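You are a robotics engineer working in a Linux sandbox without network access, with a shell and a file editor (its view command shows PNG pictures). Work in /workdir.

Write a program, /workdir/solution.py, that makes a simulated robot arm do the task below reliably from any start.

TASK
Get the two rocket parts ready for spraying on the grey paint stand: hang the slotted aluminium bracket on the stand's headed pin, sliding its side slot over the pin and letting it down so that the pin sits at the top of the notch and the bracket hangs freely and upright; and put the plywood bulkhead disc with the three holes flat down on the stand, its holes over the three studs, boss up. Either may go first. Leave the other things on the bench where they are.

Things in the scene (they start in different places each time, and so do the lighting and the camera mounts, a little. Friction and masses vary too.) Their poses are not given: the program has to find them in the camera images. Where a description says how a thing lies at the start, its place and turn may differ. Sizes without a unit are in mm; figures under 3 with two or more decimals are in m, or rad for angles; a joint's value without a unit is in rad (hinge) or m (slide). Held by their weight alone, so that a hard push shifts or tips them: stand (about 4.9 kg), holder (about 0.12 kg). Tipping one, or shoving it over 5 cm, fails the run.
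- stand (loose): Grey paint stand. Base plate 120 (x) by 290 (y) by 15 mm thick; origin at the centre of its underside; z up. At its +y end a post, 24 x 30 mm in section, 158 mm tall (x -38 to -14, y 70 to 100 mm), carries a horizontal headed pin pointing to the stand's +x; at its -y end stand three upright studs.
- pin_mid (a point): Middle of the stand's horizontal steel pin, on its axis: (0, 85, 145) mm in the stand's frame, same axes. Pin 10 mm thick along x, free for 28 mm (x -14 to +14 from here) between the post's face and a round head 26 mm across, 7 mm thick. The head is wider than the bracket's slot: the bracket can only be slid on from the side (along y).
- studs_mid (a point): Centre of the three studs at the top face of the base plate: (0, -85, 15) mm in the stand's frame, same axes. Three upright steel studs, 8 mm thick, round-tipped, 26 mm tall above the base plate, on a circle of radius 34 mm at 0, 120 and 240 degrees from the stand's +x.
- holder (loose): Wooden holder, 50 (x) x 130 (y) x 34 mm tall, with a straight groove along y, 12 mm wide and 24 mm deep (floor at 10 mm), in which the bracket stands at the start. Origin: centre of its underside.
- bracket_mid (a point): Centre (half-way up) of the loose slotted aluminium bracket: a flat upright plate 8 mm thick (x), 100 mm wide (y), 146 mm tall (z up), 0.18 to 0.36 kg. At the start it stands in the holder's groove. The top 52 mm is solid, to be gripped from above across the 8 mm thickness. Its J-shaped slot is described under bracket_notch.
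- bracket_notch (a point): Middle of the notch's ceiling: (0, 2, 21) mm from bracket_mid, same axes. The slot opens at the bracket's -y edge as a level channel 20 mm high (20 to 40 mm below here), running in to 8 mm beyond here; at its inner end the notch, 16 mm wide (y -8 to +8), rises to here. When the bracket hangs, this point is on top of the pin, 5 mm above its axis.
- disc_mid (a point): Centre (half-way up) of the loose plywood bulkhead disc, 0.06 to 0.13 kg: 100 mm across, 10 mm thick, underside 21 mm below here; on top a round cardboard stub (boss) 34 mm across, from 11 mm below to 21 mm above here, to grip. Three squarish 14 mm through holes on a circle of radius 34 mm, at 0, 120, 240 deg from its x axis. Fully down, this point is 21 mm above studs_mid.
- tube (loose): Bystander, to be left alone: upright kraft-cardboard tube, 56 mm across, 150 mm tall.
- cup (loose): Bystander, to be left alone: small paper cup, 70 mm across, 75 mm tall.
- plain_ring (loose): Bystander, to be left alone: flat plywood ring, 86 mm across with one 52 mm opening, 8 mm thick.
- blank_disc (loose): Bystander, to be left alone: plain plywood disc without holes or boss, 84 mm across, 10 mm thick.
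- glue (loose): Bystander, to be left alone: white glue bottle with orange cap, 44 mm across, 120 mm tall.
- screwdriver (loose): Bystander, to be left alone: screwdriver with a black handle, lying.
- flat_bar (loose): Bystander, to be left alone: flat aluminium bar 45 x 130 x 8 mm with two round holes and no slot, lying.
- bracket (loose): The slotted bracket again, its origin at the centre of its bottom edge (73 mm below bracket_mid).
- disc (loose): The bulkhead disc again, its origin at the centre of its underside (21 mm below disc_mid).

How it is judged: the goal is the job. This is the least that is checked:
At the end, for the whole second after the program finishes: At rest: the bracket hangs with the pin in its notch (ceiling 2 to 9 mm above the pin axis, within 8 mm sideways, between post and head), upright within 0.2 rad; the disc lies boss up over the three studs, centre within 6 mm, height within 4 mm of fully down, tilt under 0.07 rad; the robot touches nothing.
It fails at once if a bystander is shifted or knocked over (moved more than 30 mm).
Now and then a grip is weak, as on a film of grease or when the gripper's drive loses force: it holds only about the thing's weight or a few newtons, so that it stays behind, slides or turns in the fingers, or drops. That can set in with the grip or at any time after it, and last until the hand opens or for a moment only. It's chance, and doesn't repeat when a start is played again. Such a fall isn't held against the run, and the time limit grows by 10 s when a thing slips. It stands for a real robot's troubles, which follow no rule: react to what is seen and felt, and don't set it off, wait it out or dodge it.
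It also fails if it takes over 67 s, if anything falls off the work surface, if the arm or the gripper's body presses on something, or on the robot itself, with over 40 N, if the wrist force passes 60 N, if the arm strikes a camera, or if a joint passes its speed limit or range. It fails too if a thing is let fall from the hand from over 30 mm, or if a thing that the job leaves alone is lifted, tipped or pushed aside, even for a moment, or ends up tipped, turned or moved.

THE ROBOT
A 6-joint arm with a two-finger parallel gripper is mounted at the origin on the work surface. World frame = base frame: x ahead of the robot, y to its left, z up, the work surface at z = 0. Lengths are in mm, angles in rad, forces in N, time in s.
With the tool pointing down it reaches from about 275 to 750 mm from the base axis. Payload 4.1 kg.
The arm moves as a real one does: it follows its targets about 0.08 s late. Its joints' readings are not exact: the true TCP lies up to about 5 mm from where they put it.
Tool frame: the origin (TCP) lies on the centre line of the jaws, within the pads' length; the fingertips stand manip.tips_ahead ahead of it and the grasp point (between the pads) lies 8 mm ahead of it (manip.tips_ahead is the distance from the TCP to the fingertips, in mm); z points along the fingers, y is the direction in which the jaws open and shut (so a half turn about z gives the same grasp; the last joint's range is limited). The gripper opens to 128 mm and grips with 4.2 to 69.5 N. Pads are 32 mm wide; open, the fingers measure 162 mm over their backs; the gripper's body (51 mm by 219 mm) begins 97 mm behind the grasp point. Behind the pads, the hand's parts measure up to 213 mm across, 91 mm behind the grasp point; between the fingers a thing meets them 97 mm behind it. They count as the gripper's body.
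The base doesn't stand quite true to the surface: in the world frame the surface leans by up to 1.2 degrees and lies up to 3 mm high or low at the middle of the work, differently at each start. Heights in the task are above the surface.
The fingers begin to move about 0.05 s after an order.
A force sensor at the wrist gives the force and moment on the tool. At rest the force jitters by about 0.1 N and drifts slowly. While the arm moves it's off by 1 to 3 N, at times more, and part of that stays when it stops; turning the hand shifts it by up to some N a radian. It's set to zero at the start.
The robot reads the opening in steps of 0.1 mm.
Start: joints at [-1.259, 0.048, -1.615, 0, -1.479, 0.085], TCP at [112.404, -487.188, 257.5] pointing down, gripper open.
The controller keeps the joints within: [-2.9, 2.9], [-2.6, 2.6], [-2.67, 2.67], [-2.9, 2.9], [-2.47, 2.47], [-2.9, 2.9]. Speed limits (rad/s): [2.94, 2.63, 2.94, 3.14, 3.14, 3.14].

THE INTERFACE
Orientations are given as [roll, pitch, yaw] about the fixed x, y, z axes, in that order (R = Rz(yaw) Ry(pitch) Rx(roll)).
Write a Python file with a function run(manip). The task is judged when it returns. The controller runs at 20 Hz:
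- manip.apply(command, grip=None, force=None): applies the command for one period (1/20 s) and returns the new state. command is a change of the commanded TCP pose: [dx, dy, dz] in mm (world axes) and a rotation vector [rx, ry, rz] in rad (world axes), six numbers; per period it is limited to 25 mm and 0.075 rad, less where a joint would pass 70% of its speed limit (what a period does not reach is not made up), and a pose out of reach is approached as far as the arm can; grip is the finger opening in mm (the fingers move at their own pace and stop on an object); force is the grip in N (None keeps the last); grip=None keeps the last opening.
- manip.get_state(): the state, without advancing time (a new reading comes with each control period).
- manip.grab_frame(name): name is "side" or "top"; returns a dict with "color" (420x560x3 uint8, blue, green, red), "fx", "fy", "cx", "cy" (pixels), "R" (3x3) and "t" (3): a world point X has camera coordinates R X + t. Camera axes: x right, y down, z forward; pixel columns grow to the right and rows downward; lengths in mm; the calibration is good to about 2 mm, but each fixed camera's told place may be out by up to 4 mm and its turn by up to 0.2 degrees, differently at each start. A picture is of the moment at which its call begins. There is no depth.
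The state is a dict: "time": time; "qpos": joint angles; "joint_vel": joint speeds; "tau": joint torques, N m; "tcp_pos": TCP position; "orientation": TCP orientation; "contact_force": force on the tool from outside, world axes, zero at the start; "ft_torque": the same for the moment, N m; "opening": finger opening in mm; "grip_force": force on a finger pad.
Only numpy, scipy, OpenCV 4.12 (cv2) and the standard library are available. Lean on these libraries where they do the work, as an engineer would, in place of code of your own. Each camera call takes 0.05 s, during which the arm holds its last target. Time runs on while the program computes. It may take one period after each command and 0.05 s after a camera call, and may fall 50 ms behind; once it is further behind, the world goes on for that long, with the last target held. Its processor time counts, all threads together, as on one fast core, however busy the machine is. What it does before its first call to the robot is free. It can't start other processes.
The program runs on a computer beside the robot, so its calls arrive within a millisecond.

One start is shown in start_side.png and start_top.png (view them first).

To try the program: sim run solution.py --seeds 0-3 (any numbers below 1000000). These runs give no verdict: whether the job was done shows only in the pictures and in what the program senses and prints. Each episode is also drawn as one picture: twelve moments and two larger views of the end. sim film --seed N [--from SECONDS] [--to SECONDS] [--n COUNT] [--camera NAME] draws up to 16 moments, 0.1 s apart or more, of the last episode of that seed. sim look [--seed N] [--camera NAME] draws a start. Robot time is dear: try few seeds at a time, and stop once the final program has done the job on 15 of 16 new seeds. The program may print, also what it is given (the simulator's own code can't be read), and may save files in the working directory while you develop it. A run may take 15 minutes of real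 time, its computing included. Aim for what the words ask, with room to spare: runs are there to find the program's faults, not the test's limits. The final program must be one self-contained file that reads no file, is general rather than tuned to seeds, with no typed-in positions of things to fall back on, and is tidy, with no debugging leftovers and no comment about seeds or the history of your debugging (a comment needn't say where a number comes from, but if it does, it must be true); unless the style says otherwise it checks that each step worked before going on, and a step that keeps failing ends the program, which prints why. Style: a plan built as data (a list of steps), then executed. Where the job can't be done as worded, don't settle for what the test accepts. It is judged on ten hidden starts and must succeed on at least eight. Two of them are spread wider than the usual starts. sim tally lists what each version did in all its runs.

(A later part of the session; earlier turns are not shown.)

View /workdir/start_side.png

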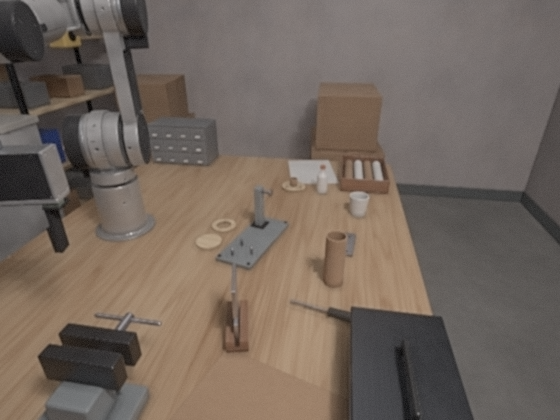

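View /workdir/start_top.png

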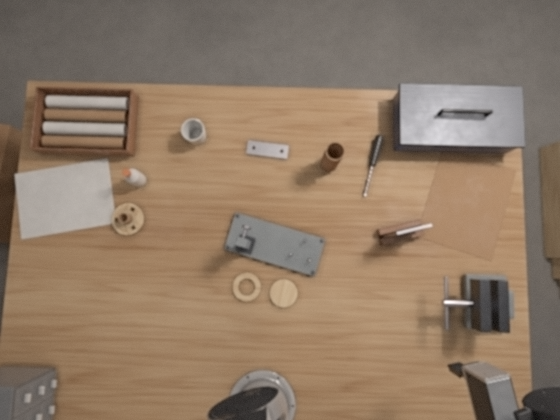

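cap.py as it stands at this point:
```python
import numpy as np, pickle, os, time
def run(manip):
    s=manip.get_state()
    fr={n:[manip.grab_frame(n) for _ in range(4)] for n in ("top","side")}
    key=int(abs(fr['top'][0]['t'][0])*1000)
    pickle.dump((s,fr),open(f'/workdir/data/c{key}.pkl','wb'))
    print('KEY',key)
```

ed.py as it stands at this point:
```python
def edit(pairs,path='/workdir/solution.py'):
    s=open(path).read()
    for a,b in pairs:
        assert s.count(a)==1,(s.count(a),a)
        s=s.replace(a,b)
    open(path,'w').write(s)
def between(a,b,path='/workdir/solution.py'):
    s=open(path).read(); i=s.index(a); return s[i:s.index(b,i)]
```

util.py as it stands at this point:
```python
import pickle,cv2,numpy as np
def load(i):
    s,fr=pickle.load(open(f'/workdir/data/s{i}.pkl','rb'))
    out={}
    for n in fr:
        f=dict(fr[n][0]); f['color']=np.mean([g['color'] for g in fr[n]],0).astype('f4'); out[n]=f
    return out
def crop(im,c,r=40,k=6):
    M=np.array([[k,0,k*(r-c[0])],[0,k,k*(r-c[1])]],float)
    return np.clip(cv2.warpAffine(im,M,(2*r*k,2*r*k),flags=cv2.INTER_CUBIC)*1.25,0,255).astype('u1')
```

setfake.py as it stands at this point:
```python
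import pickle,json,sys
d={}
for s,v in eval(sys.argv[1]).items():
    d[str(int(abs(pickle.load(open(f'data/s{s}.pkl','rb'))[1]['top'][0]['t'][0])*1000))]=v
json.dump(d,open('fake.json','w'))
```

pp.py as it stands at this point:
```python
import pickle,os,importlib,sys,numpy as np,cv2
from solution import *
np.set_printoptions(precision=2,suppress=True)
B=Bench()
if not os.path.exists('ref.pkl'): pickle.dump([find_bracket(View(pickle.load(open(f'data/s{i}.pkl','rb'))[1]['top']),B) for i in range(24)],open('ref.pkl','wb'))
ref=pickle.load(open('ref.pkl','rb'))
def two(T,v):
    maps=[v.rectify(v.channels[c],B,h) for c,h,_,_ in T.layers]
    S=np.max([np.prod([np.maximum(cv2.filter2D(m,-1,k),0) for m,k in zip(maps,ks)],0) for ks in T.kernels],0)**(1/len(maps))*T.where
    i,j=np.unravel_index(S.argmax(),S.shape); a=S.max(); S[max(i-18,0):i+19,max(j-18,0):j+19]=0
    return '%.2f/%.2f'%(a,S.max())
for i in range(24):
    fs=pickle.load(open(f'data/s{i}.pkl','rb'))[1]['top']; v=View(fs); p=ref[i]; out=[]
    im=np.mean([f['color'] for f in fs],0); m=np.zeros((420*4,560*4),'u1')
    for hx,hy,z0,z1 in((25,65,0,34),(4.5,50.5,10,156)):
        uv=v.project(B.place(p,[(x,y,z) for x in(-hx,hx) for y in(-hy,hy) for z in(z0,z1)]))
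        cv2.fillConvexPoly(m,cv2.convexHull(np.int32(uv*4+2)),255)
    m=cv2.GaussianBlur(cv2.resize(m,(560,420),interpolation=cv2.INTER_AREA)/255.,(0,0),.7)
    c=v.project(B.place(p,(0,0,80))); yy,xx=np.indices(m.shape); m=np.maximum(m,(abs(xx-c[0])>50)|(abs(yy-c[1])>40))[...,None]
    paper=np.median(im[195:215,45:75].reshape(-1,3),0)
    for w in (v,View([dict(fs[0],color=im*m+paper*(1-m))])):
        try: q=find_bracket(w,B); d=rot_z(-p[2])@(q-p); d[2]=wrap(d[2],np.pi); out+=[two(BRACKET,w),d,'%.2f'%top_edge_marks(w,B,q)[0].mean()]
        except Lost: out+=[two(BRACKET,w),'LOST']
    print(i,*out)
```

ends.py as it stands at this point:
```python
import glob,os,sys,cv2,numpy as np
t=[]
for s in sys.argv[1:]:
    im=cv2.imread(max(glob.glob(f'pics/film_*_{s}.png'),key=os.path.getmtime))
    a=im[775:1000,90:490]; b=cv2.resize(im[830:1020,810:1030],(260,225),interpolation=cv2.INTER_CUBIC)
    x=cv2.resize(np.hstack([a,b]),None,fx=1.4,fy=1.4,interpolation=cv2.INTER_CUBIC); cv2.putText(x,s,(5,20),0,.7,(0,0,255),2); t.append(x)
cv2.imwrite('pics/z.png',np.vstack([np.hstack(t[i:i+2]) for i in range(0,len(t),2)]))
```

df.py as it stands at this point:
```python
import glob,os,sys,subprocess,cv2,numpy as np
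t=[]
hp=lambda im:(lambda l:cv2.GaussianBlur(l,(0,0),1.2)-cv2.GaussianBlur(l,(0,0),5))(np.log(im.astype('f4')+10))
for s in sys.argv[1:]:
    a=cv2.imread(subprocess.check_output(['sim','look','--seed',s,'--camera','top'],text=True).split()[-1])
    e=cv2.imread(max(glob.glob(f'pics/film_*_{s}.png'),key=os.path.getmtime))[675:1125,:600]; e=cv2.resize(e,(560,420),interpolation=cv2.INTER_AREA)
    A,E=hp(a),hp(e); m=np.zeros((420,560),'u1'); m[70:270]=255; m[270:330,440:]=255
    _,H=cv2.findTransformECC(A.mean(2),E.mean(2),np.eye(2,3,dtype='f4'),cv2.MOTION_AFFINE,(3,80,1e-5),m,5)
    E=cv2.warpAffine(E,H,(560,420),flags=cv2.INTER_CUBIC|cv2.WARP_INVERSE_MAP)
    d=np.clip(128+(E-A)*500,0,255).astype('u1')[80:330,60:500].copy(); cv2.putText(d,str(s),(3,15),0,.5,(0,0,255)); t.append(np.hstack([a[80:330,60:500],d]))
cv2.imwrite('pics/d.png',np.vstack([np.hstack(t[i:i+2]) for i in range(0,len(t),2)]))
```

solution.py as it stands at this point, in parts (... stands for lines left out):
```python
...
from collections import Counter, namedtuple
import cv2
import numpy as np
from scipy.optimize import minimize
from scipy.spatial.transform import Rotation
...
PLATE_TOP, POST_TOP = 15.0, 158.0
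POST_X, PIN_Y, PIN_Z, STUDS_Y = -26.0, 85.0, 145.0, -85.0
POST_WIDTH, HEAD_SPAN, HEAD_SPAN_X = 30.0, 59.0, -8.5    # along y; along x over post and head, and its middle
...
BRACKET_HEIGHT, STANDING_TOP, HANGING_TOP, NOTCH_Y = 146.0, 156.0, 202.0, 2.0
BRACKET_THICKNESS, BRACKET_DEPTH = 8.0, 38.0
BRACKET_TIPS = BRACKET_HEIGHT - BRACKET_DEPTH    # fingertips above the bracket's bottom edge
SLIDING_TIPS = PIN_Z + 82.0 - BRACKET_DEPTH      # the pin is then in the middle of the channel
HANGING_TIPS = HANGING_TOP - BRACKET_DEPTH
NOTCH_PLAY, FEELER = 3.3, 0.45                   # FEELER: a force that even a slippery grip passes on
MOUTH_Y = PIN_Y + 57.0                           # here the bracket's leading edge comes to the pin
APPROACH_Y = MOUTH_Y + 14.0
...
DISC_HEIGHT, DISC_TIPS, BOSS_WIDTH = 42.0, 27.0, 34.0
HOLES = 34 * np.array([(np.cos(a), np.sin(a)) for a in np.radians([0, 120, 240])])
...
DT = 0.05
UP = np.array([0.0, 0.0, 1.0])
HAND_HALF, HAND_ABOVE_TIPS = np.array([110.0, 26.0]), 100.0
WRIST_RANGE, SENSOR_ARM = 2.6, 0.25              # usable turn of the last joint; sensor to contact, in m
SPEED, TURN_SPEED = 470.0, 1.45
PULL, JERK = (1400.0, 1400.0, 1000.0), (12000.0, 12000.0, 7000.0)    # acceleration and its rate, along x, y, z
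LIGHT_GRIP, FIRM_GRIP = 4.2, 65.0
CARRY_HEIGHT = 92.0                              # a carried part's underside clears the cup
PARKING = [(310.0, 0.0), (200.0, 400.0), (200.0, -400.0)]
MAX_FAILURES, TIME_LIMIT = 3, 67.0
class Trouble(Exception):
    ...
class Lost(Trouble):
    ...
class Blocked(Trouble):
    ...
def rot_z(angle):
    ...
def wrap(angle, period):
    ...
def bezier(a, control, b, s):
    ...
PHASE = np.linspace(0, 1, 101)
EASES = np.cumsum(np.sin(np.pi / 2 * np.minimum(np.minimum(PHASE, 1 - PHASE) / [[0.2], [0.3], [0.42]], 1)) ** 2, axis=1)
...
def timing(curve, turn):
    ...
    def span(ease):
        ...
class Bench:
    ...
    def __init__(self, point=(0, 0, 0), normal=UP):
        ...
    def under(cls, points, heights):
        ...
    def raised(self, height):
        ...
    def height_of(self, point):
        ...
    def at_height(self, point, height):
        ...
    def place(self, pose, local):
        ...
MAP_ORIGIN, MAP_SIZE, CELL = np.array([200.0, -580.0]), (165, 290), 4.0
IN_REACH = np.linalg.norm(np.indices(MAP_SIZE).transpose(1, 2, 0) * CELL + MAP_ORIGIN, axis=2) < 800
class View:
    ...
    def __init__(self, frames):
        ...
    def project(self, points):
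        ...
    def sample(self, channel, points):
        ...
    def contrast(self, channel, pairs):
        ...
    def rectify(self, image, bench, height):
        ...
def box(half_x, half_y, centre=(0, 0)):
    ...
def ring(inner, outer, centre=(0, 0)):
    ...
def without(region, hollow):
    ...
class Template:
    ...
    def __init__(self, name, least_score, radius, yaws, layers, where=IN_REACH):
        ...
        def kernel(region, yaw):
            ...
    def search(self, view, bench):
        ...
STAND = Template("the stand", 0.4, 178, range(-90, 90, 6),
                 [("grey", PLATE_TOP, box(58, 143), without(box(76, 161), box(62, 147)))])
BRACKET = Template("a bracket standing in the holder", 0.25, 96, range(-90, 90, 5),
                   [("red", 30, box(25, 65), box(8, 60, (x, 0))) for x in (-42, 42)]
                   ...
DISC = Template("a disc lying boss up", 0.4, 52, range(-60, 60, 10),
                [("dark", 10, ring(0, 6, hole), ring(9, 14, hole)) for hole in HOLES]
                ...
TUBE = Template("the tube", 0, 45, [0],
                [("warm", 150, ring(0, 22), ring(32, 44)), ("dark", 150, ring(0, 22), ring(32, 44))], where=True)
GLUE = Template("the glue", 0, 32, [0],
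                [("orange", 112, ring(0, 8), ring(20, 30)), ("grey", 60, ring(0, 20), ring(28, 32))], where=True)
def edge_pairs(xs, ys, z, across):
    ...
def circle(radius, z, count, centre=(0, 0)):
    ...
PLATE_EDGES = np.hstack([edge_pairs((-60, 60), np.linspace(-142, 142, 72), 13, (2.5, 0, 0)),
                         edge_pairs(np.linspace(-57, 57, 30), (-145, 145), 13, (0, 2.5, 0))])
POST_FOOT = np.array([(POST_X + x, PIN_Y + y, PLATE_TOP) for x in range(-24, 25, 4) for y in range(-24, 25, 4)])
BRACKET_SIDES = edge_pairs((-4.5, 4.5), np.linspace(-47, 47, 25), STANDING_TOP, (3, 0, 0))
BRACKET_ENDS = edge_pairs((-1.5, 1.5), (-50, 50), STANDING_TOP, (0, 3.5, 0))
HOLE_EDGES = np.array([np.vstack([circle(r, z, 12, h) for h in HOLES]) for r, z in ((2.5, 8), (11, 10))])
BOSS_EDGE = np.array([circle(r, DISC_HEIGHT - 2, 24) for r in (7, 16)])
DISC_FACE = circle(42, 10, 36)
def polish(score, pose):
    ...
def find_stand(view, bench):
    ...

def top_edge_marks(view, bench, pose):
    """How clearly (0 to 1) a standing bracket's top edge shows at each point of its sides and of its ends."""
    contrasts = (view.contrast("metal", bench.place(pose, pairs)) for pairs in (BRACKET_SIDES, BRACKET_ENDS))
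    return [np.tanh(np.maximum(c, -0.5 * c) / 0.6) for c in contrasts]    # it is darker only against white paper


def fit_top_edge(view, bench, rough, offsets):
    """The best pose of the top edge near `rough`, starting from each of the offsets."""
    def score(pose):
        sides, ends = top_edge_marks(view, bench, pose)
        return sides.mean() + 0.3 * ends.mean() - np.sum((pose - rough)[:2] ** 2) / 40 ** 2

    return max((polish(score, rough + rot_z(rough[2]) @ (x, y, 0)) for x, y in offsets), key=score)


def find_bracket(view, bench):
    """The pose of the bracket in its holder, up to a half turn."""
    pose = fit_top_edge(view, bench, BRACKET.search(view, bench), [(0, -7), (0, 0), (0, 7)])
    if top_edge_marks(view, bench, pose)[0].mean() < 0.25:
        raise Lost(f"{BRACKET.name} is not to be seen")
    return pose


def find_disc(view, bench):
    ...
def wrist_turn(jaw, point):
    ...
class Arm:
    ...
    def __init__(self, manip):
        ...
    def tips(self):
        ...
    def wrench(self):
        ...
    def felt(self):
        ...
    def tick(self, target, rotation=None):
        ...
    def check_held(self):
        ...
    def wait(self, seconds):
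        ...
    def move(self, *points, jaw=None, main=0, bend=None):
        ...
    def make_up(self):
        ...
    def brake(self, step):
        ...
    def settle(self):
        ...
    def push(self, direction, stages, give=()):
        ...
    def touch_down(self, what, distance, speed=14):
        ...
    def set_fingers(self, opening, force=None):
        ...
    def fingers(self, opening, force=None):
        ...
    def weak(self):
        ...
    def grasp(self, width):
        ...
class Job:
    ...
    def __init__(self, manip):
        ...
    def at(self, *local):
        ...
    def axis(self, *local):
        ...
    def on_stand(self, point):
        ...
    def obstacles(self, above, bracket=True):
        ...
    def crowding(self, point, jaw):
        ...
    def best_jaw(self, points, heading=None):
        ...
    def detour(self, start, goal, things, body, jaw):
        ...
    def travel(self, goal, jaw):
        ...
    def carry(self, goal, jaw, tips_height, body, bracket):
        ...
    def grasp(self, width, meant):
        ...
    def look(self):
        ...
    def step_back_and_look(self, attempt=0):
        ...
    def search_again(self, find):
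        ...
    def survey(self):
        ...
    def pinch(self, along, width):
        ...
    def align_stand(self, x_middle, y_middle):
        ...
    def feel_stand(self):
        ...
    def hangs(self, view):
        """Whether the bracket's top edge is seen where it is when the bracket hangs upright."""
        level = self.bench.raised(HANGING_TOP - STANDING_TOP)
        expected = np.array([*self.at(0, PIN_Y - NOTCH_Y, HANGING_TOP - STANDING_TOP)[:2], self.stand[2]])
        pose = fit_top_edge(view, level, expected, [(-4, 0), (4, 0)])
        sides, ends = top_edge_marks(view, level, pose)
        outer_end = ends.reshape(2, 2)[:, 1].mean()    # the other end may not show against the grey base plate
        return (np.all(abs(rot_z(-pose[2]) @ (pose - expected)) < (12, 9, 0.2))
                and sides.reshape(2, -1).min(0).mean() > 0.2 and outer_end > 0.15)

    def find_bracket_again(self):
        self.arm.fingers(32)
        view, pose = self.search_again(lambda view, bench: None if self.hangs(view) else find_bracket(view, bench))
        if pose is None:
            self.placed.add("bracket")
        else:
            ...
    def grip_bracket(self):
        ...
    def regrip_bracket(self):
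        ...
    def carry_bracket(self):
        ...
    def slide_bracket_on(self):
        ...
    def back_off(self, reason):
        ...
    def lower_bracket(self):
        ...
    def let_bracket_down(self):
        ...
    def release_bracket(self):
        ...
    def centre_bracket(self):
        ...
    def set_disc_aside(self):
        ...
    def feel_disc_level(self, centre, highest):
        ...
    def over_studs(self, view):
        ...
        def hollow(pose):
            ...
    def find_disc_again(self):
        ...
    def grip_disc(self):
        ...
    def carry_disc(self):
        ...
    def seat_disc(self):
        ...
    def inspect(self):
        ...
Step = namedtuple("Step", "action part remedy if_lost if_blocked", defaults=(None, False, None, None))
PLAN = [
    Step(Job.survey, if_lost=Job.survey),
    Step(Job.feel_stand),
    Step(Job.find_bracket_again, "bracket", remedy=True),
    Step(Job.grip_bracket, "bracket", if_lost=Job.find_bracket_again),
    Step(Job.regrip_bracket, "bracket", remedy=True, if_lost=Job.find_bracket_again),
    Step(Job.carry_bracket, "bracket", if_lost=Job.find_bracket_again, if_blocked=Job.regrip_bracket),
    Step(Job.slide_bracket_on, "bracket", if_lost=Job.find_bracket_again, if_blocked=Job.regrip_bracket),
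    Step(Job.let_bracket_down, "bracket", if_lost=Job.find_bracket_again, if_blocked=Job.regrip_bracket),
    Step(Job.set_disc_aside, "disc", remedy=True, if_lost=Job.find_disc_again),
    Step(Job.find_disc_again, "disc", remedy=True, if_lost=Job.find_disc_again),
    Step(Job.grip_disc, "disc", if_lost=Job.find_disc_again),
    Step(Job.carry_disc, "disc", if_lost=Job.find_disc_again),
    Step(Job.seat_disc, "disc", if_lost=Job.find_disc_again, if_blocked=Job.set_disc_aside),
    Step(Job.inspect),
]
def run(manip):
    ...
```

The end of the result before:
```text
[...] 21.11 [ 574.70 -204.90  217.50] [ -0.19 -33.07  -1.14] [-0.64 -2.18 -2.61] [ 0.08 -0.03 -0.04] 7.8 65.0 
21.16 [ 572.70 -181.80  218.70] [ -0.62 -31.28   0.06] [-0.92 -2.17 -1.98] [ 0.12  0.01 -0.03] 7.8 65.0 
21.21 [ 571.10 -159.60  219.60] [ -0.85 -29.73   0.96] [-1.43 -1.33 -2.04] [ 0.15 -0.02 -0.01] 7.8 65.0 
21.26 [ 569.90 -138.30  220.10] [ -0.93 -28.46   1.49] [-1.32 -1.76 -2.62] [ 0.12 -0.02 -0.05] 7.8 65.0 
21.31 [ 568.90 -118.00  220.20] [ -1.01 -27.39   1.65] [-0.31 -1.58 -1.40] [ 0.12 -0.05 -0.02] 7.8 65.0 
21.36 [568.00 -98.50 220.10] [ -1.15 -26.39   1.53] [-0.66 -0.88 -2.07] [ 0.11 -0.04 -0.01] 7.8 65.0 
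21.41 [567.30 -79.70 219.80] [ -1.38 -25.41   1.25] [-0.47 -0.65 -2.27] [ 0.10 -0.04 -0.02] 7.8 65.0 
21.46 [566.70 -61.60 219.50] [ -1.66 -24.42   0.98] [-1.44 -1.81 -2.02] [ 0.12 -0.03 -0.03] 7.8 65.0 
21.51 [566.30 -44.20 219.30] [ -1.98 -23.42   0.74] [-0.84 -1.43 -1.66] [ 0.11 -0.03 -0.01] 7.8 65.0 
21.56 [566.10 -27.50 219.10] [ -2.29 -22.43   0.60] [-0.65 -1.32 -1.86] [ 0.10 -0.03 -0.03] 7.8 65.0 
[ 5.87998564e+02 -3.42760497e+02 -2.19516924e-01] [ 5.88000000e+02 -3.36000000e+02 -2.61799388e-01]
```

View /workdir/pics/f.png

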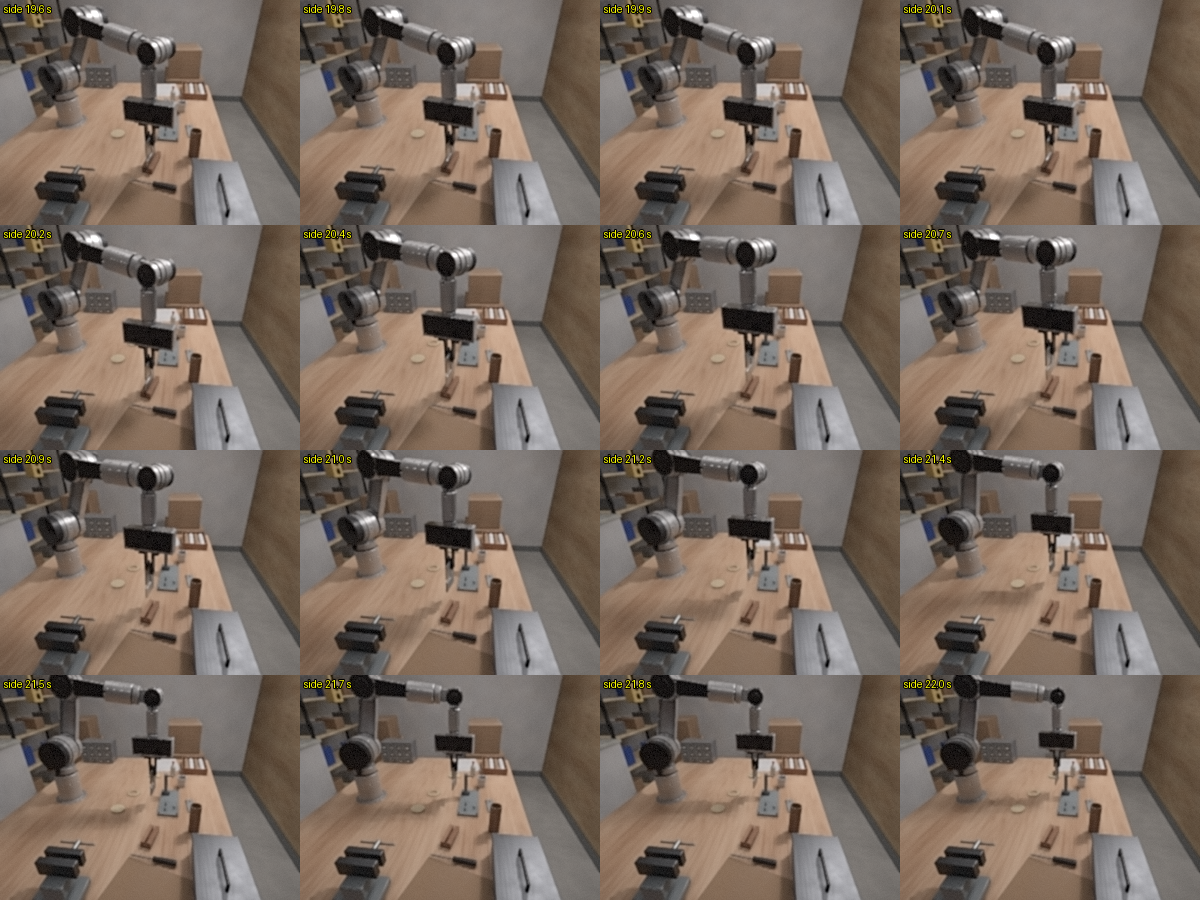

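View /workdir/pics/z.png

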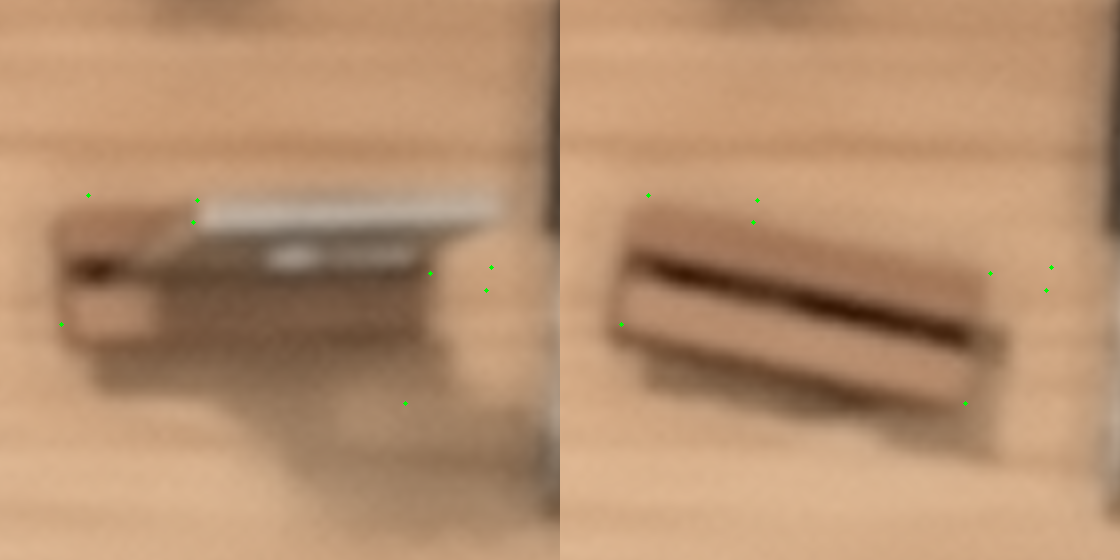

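```bash
cd /workdir; sim run cap.py --seeds 100-147 > cap.log; python3 - <<'E'
import re,os
t=open('/workdir/cap.log').read()
for s,k in re.findall(r'seed (\d+):.*?KEY (\d+)',t,re.S):
    if os.path.exists(f'data/c{k}.pkl'): os.rename(f'data/c{k}.pkl',f'data/s{s}.pkl')
from ed import *
edit([
(between("def fit_top_edge","def find_bracket"),'''def fit_top_edge(view, bench, rough, across, turns):
    """The best pose of the top edge near `rough`, trying it moved by each of `across` and turned by each of `turns`."""
    frame = rot_z(rough[2])

    def score(pose):
        sides, ends = top_edge_marks(view, bench, pose)
        sides = sides.reshape(2, -1)
        return (sides.mean() + sides.min(0).mean()) / 2 + 0.3 * ends.mean() - ((pose - rough) @ frame[:, 1] / 40) ** 2

    pose = max((rough + frame @ (x, 0, turn) for x in across for turn in turns), key=score)
    return max((polish(score, pose + rot_z(pose[2]) @ (0, y, 0)) for y in (-7, 0, 7)), key=score)


'''),
("BRACKET.search(view, bench), [(0, -7), (0, 0), (0, 7)])","BRACKET.search(view, bench), np.arange(-24, 25, 3), np.linspace(-0.42, 0.42, 15))"),
("expected, [(-4, 0), (4, 0)])","expected, range(-8, 9, 2), [0])"),
])
E
cat > tb.py <<'E'
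import pickle,time
from solution import *
from util import crop
np.set_printoptions(precision=2,suppress=True)
B=Bench(); T=[];D=[]
for i in list(range(100,148))+list(range(24)):
    fs=pickle.load(open(f'data/s{i}.pkl','rb'))[1]['top'][:3]; v=View(fs); t=time.process_time(); p=find_bracket(v,B); t=time.process_time()-t; r=BRACKET.search(v,B); d=rot_z(-p[2])@(r-p)
    if abs(d[0])>6 or abs(d[1])>7 or abs(d[2])>.1: print(i,d,'%.2f'%t)
    img=np.mean([f['color'] for f in fs],0).astype('f4')/1.15
    def tile(c,pts,r,k):
        im=crop(img,c,r,k)
        for uv in (v.project(pts)-c+r)*k: cv2.circle(im,tuple(np.int32(np.round(uv))),1,(0,255,0),-1)
        cv2.putText(im,str(i),(2,12),0,.4,(255,0,0)); return im
    T.append(tile(v.project(B.place(p,(0,0,130))),B.place(p,[(x,y,156) for x in(-4,4) for y in(-50,50)]),27,4))
    if i>=100:
        q=find_disc(v,B); st=find_stand(v,B); tu,gl=TUBE.search(v,B),GLUE.search(v,B)
        D.append(np.hstack([tile(v.project(B.place(q,(0,0,10))),B.place(q,np.c_[HOLES,[10]*3]),20,3),tile(v.project(B.place(st,(0,0,15))),B.place(st,[(x,y,15) for x in(-60,60) for y in(-145,145)]+[(-26,85,158)]),60,1),tile(v.project(B.place(tu,(0,0,150))),B.place(tu,[(0,0,150)]),20,3)[:,30:90],tile(v.project(B.place(gl,(0,0,112))),B.place(gl,[(0,0,112)]),20,3)[:,30:90]]))
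cv2.imwrite('pics/z.png',np.vstack([np.hstack(T[i:i+9]) for i in range(0,72,9)]))
cv2.imwrite('pics/d.png',np.vstack([np.hstack(D[i:i+4]) for i in range(0,48,4)]))
E
python3 tb.py; python3 pp.py | tr -d '[]' | awk '{print $1,$(NF-3),$(NF-2),$(NF-1)}' | paste - - - - - -
```

View /workdir/pics/z.png

View /workdir/pics/d.png

```text
105 [-11.25   5.42  -0.22] 0.62
112 [-1.92 10.43 -0.08] 0.57
116 [-3.06  9.4  -0.05] 0.56
122 [-2.53 -9.42 -0.03] 0.62
129 [1.   7.09 0.02] 0.62
130 [ -6.16 -12.53  -0.02] 0.63
0 0.43 0.81 0.04	1 -0.32 0.04 -0.	2 -1.48 -0.89 -0.01	3 -1.64 -0.01 -0.	4 -2.38 -1.85 -0.01	5 -0.22 -2.88 0.
6 0.1 -0.17 -0.	7 -0.66 -0.28 -0.01	8 -0.18 -3.43 -0.02	9 0.22 -3.88 0.	10 -0.39 3.21 -0.	11 -0.04 0.06 -0.01
12 -0.18 1.78 -0.01	13 -23.68 2.29 0.	14 0.38 0.19 -0.01	15 0.08 -0.01 0.01	16 -0.03 2.62 -0.	17 -0.03 -2.73 0.01
18 -0.46 -0.74 0.	19 0.25 -0.62 -0.01	20 0.06 1.99 -0.03	21 0.31 0.2 0.	22 -21.81 0.35 -0.3	23 -1.35 2.17 0.01
Traceback (most recent call last):
  File "/workdir/tb.py", line 7, in <module>
    fs=pickle.load(open(f'data/s{i}.pkl','rb'))[1]['top'][:3]; v=View(fs); t=time.process_time(); p=find_bracket(v,B); t=time.process_time()-t; r=BRACKET.search(v,B); d=rot_z(-p[2])@(r-p)
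                                                                                                    ~~~~~~~~~~~~^^^^^
  File "/workdir/solution.py", line 297, in find_bracket
    pose = fit_top_edge(view, bench, BRACKET.search(view, bench), np.arange(-24, 25, 3), np.linspace(-0.42, 0.42, 15))
                                     ~~~~~~~~~~~~~~^^^^^^^^^^^^^
  File "/workdir/solution.py", line 223, in search
    raise Lost(f"{self.name} is not to be seen")
solution.Lost: a bracket standing in the holder is not to be seen
```

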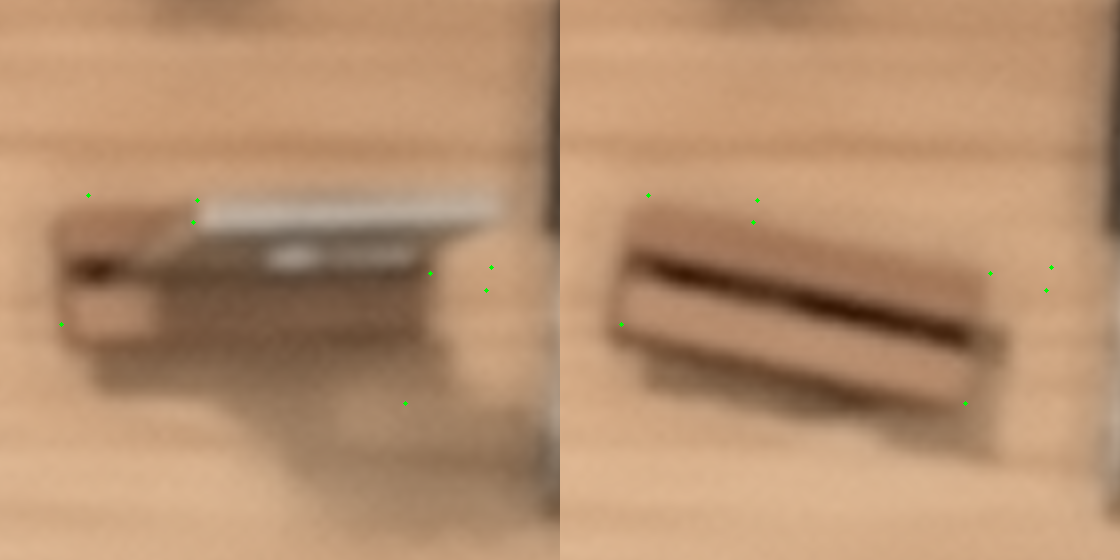

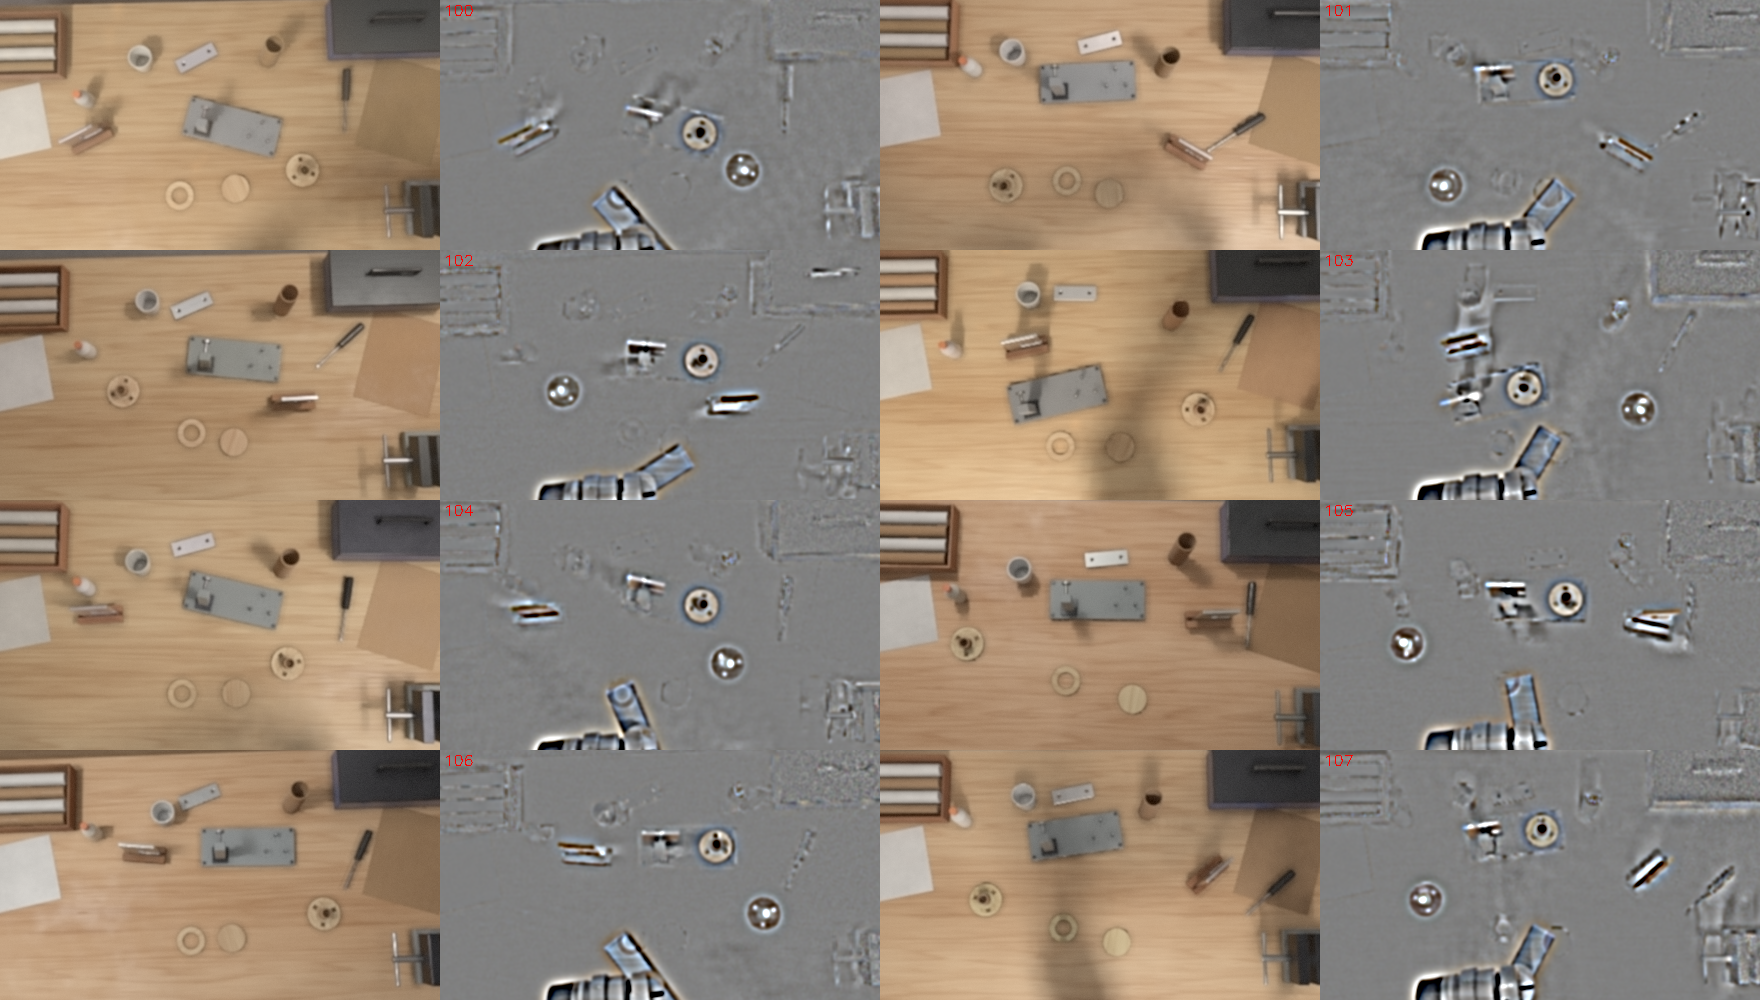

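```bash
cd /workdir; cat > mg2.py <<'E'
import pickle,sys
from solution import *
from util import crop
B=Bench(); R=[]
def two(T,v):
    maps=[v.rectify(v.channels[c],B,h) for c,h,_,_ in T.layers]
    S=np.max([np.prod([np.maximum(cv2.filter2D(m,-1,k),0) for m,k in zip(maps,ks)],0) for ks in T.kernels],0)**(1/len(maps))*T.where
    i,j=np.unravel_index(S.argmax(),S.shape); a=S.max(); S[max(i-18,0):i+19,max(j-18,0):j+19]=0
    return round(float(a),2),round(float(S.max()),2)
for i in list(range(100,148))+list(range(24)):
    fs=pickle.load(open(f'data/s{i}.pkl','rb'))[1]['top'][:3]; v=View(fs); R.append((i,[two(T,v) for T in (BRACKET,DISC,STAND,TUBE,GLUE)],v,fs))
for k,n in enumerate('bracket disc stand tube glue'.split()): print(n,[(r[0],r[1][k]) for r in sorted(R,key=lambda r:r[1][k][0]-r[1][k][1])[:6]])
rows=[]
for i,_,v,fs in sorted(R,key=lambda r:r[1][0][0]-r[1][0][1])[:6]:
    sl=np.s_[140:300,80:460]; b,g,r=cv2.split(np.log(np.mean([f['color'] for f in fs],0)+6)); red=r-g-.42*(r-b)
    rows.append(np.hstack([fs[0]['color'][sl]]+[np.repeat(np.clip(c[sl]*255,0,255)[...,None],3,2).astype('u1') for c in (v.channels['red'],(red-np.median(red[sl]))*8+.5,v.channels['grey'])]))
cv2.imwrite('pics/z.png',np.vstack(rows))
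E
python3 mg2.py
```

View /workdir/pics/z.png

```text
bracket [(135, (0.25, 0.18)), (143, (0.32, 0.18)), (130, (0.44, 0.28)), (127, (0.44, 0.26)), (8, (0.38, 0.2)), (105, (0.34, 0.16))]
disc [(143, (0.59, 0.41)), (127, (0.58, 0.32)), (1, (0.61, 0.34)), (114, (0.66, 0.39)), (14, (0.68, 0.41)), (131, (0.69, 0.39))]
stand [(133, (0.67, 0.45)), (102, (0.69, 0.46)), (138, (0.69, 0.46)), (144, (0.64, 0.41)), (6, (0.7, 0.46)), (121, (0.72, 0.48))]
tube [(122, (0.24, 0.19)), (138, (0.22, 0.17)), (125, (0.27, 0.22)), (106, (0.35, 0.28)), (13, (0.32, 0.24)), (21, (0.27, 0.19))]
glue [(138, (0.32, 0.19)), (146, (0.29, 0.15)), (3, (0.33, 0.17)), (13, (0.36, 0.18)), (22, (0.32, 0.14)), (114, (0.39, 0.2))]
```

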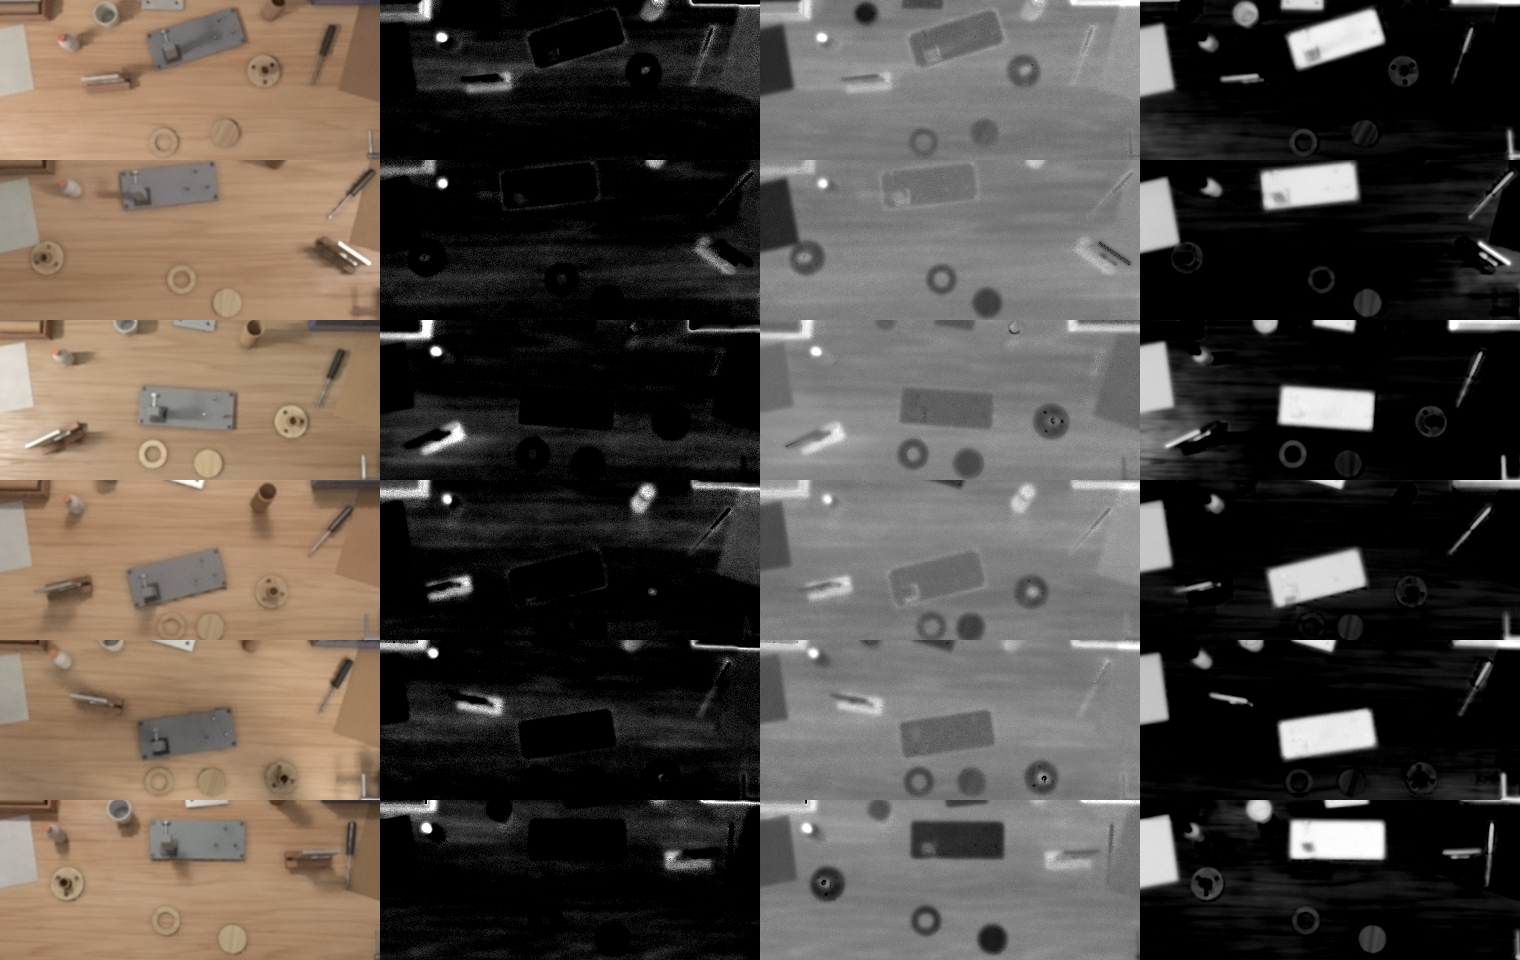

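```bash
cd /workdir; cat > ex.py <<'E'
import pickle,sys
from solution import *
import solution as S
B=Bench(); BRACKET.least_score=0; V=[]
def paper(fs,v,p):
    im=np.mean([f['color'] for f in fs],0); m=np.zeros((420*4,560*4),'u1')
    for hx,hy,z0,z1 in((25,65,0,34),(4.5,50.5,10,156)):
        cv2.fillConvexPoly(m,cv2.convexHull(np.int32(v.project(B.place(p,[(x,y,z) for x in(-hx,hx) for y in(-hy,hy) for z in(z0,z1)]))*4+2)),255)
    m=cv2.GaussianBlur(cv2.resize(m,(560,420),interpolation=cv2.INTER_AREA)/255.,(0,0),.7)
    c=v.project(B.place(p,(0,0,80))); yy,xx=np.indices(m.shape); m=np.maximum(m,(abs(xx-c[0])>50)|(abs(yy-c[1])>40))[...,None]
    return [dict(fs[0],color=im*m+np.median(im[195:215,45:75].reshape(-1,3),0)*(1-m))]
for i in list(range(100,148))+list(range(24)):
    fs=pickle.load(open(f'data/s{i}.pkl','rb'))[1]['top'][:3]; v=View(fs); p=find_bracket(v,B); V.append((i,fs,p,paper(fs,v,p)))
pickle.dump(V,open('V.pkl','wb'))
E
python3 ex.py; cat > ex2.py <<'E'
import pickle,sys
from solution import *
B=Bench(); V=pickle.load(open('V.pkl','rb'))
def mk(fs):
    v=View(fs); c=v.channels; m=c['metal']; d=m-cv2.medianBlur(cv2.convertScaleAbs(m,alpha=40),15)/np.float32(40)
    c['line']=np.tanh(np.maximum(d,-.5*d)/.5); c['pos']=np.tanh(np.maximum(d,0)/.5)
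    l=c['light']; c['shade']=np.clip((cv2.medianBlur(cv2.convertScaleAbs(l,alpha=45),51)/np.float32(45)-l)/.5,0,1)*c['wood']
    c['hold']=np.sqrt(c['red']*np.clip(c['shade']+.3,0,1)); c['sr']=np.sqrt(cv2.GaussianBlur(c['red'],(0,0),1)); return v
def H(ch): return [(ch,30,box(25,65),box(8,60,(x,0))) for x in(-42,42)]+[(ch,30,box(25,65),box(25,8,(0,y))) for y in(-82,82)]
G=("grey",156,box(4,48),None); E=("edge",156,box(7,50),None); 
P=("pos",156,box(4,48),None); L=("line",156,box(4,48),without(box(6,68),box(7,56)))
TS={'cur':H('red')+[G,E],'pos':H('red')+[G,E,P],'line':H('red')+[G,E,L],'hold':H('hold')+[G,E,P],'holdL':H('hold')+[G,E,L],'holdGG':H('hold')+[G,G,E,E],'GG':H('red')+[G,G,E,E]}
TS={k:Template(k,0,96,range(-90,90,5),l) for k,l in TS.items()}
TT={'t0':TUBE,'t1':Template('t',0,45,[0],[("hole",150,ring(12,22),ring(32,44)),("shade",150,ring(0,22),None)],where=True),'t2':Template('t',0,45,[0],[("hole",150,ring(12,22),ring(32,44)),("shade",150,ring(0,22),ring(32,44)),("warm",150,ring(0,22),ring(32,44))],where=True)}
def ev(T,v):
    maps=[v.rectify(v.channels[c],B,h) for c,h,_,_ in T.layers]
    A=np.array([np.prod([np.maximum(cv2.filter2D(m,-1,k),0) for m,k in zip(maps,ks)],0) for ks in T.kernels])**(1/len(maps))*T.where
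    k,i,j=np.unravel_index(A.argmax(),A.shape); a=A.max(); A[:,max(i-18,0):i+19,max(j-18,0):j+19]=0
    return a,a/A.max(),np.array([200+4*i,-580+4*j,T.yaws[k]])
res={}
for i,fs,p,pf in V:
    for kind,f in(('real',fs),('paper',pf)):
        v=mk(f)
        for k,T in TS.items():
            a,r,q=ev(T,v); d=abs(rot_z(-p[2])@(q-p)); res.setdefault((k,kind),[]).append([a,r,*d])
        if kind=='real':
            for k,T in TT.items(): a,r,q=ev(T,v); res.setdefault((k,kind),[]).append([a,r,*abs(q-(765,-220,0))])
np.set_printoptions(precision=2,suppress=True,linewidth=200)
for k,r in sorted(res.items()): r=np.sort(r,0); print(k,'score',r[:2,0],'ratio',r[:3,1],'dx',r[-3:,2],'dy',r[-3:,3],'da',r[-3:,4])
E
python3 ex2.py
```

```text
('GG', 'paper') score [0.42 0.43] ratio [1.55 1.63 1.7 ] dx [3.99 4.42 6.56] dy [5.69 5.73 6.27] da [0.07 0.09 0.1 ]
('GG', 'real') score [0.3  0.36] ratio [1.51 1.58 1.71] dx [ 7.26 15.03 20.76] dy [ 9.11 10.43 14.29] da [0.08 0.14 0.33]
('cur', 'paper') score [0.38 0.38] ratio [1.73 1.79 1.8 ] dx [4.32 4.42 6.56] dy [5.69 5.73 6.27] da [0.07 0.1  0.1 ]
('cur', 'real') score [0.25 0.32] ratio [1.38 1.6  1.73] dx [13.08 15.03 20.76] dy [ 9.42 10.43 12.53] da [0.22 0.26 0.33]
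('hold', 'paper') score [0.4 0.4] ratio [1.7 1.9 1.9] dx [11.25 22.54 26.2 ] dy [6.96 7.   7.92] da [0.22 0.22 0.23]
('hold', 'real') score [0.26 0.37] ratio [1.5  1.54 1.57] dx [21.49 22.35 26.35] dy [14.29 14.44 15.94] da [0.07 0.08 0.31]
('holdGG', 'paper') score [0.52 0.53] ratio [1.38 1.68 1.74] dx [3.99 4.42 6.56] dy [5.42 5.73 6.27] da [0.08 0.09 0.1 ]
('holdGG', 'real') score [0.29 0.39] ratio [1.18 1.44 1.54] dx [11.25 15.03 18.68] dy [14.44 15.94 16.11] da [0.11 0.22 0.33]
('holdL', 'paper') score [0.41 0.44] ratio [1.74 1.76 1.89] dx [6.48 7.11 7.26] dy [6.71 7.   8.94] da [0.22 0.25 0.26]
('holdL', 'real') score [0.25 0.34] ratio [1.25 1.46 1.54] dx [11.25 15.03 22.35] dy [ 9.11 14.36 47.02] da [0.31 0.33 0.7 ]
('line', 'paper') score [0.32 0.35] ratio [1.65 1.65 1.76] dx [ 7.11  7.26 10.21] dy [7.45 8.94 9.91] da [0.2  0.22 0.25]
('line', 'real') score [0.27 0.32] ratio [1.51 1.64 1.89] dx [11.06 15.03 22.35] dy [ 9.41 10.71 14.36] da [0.08 0.31 0.33]
('pos', 'paper') score [0.33 0.37] ratio [1.72 1.87 1.91] dx [13.4  23.11 26.2 ] dy [ 9.91 11.59 16.42] da [0.22 0.23 0.24]
('pos', 'real') score [0.28 0.32] ratio [1.61 1.77 1.84] dx [ 3.73 15.03 22.35] dy [ 9.11 10.43 14.29] da [0.06 0.08 0.33]
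('t0', 'real') score [0.22 0.24] ratio [1.23 1.27 1.27] dx [47. 47. 49.] dy [44. 44. 44.] da [0. 0. 0.]
('t1', 'real') score [0.65 0.65] ratio [1.01 1.02 1.04] dx [ 47.  51. 325.] dy [ 44.  48. 508.] da [0. 0. 0.]
('t2', 'real') score [0.34 0.34] ratio [1.01 1.02 1.02] dx [397. 397. 401.] dy [360. 360. 360.] da [0. 0. 0.]
```

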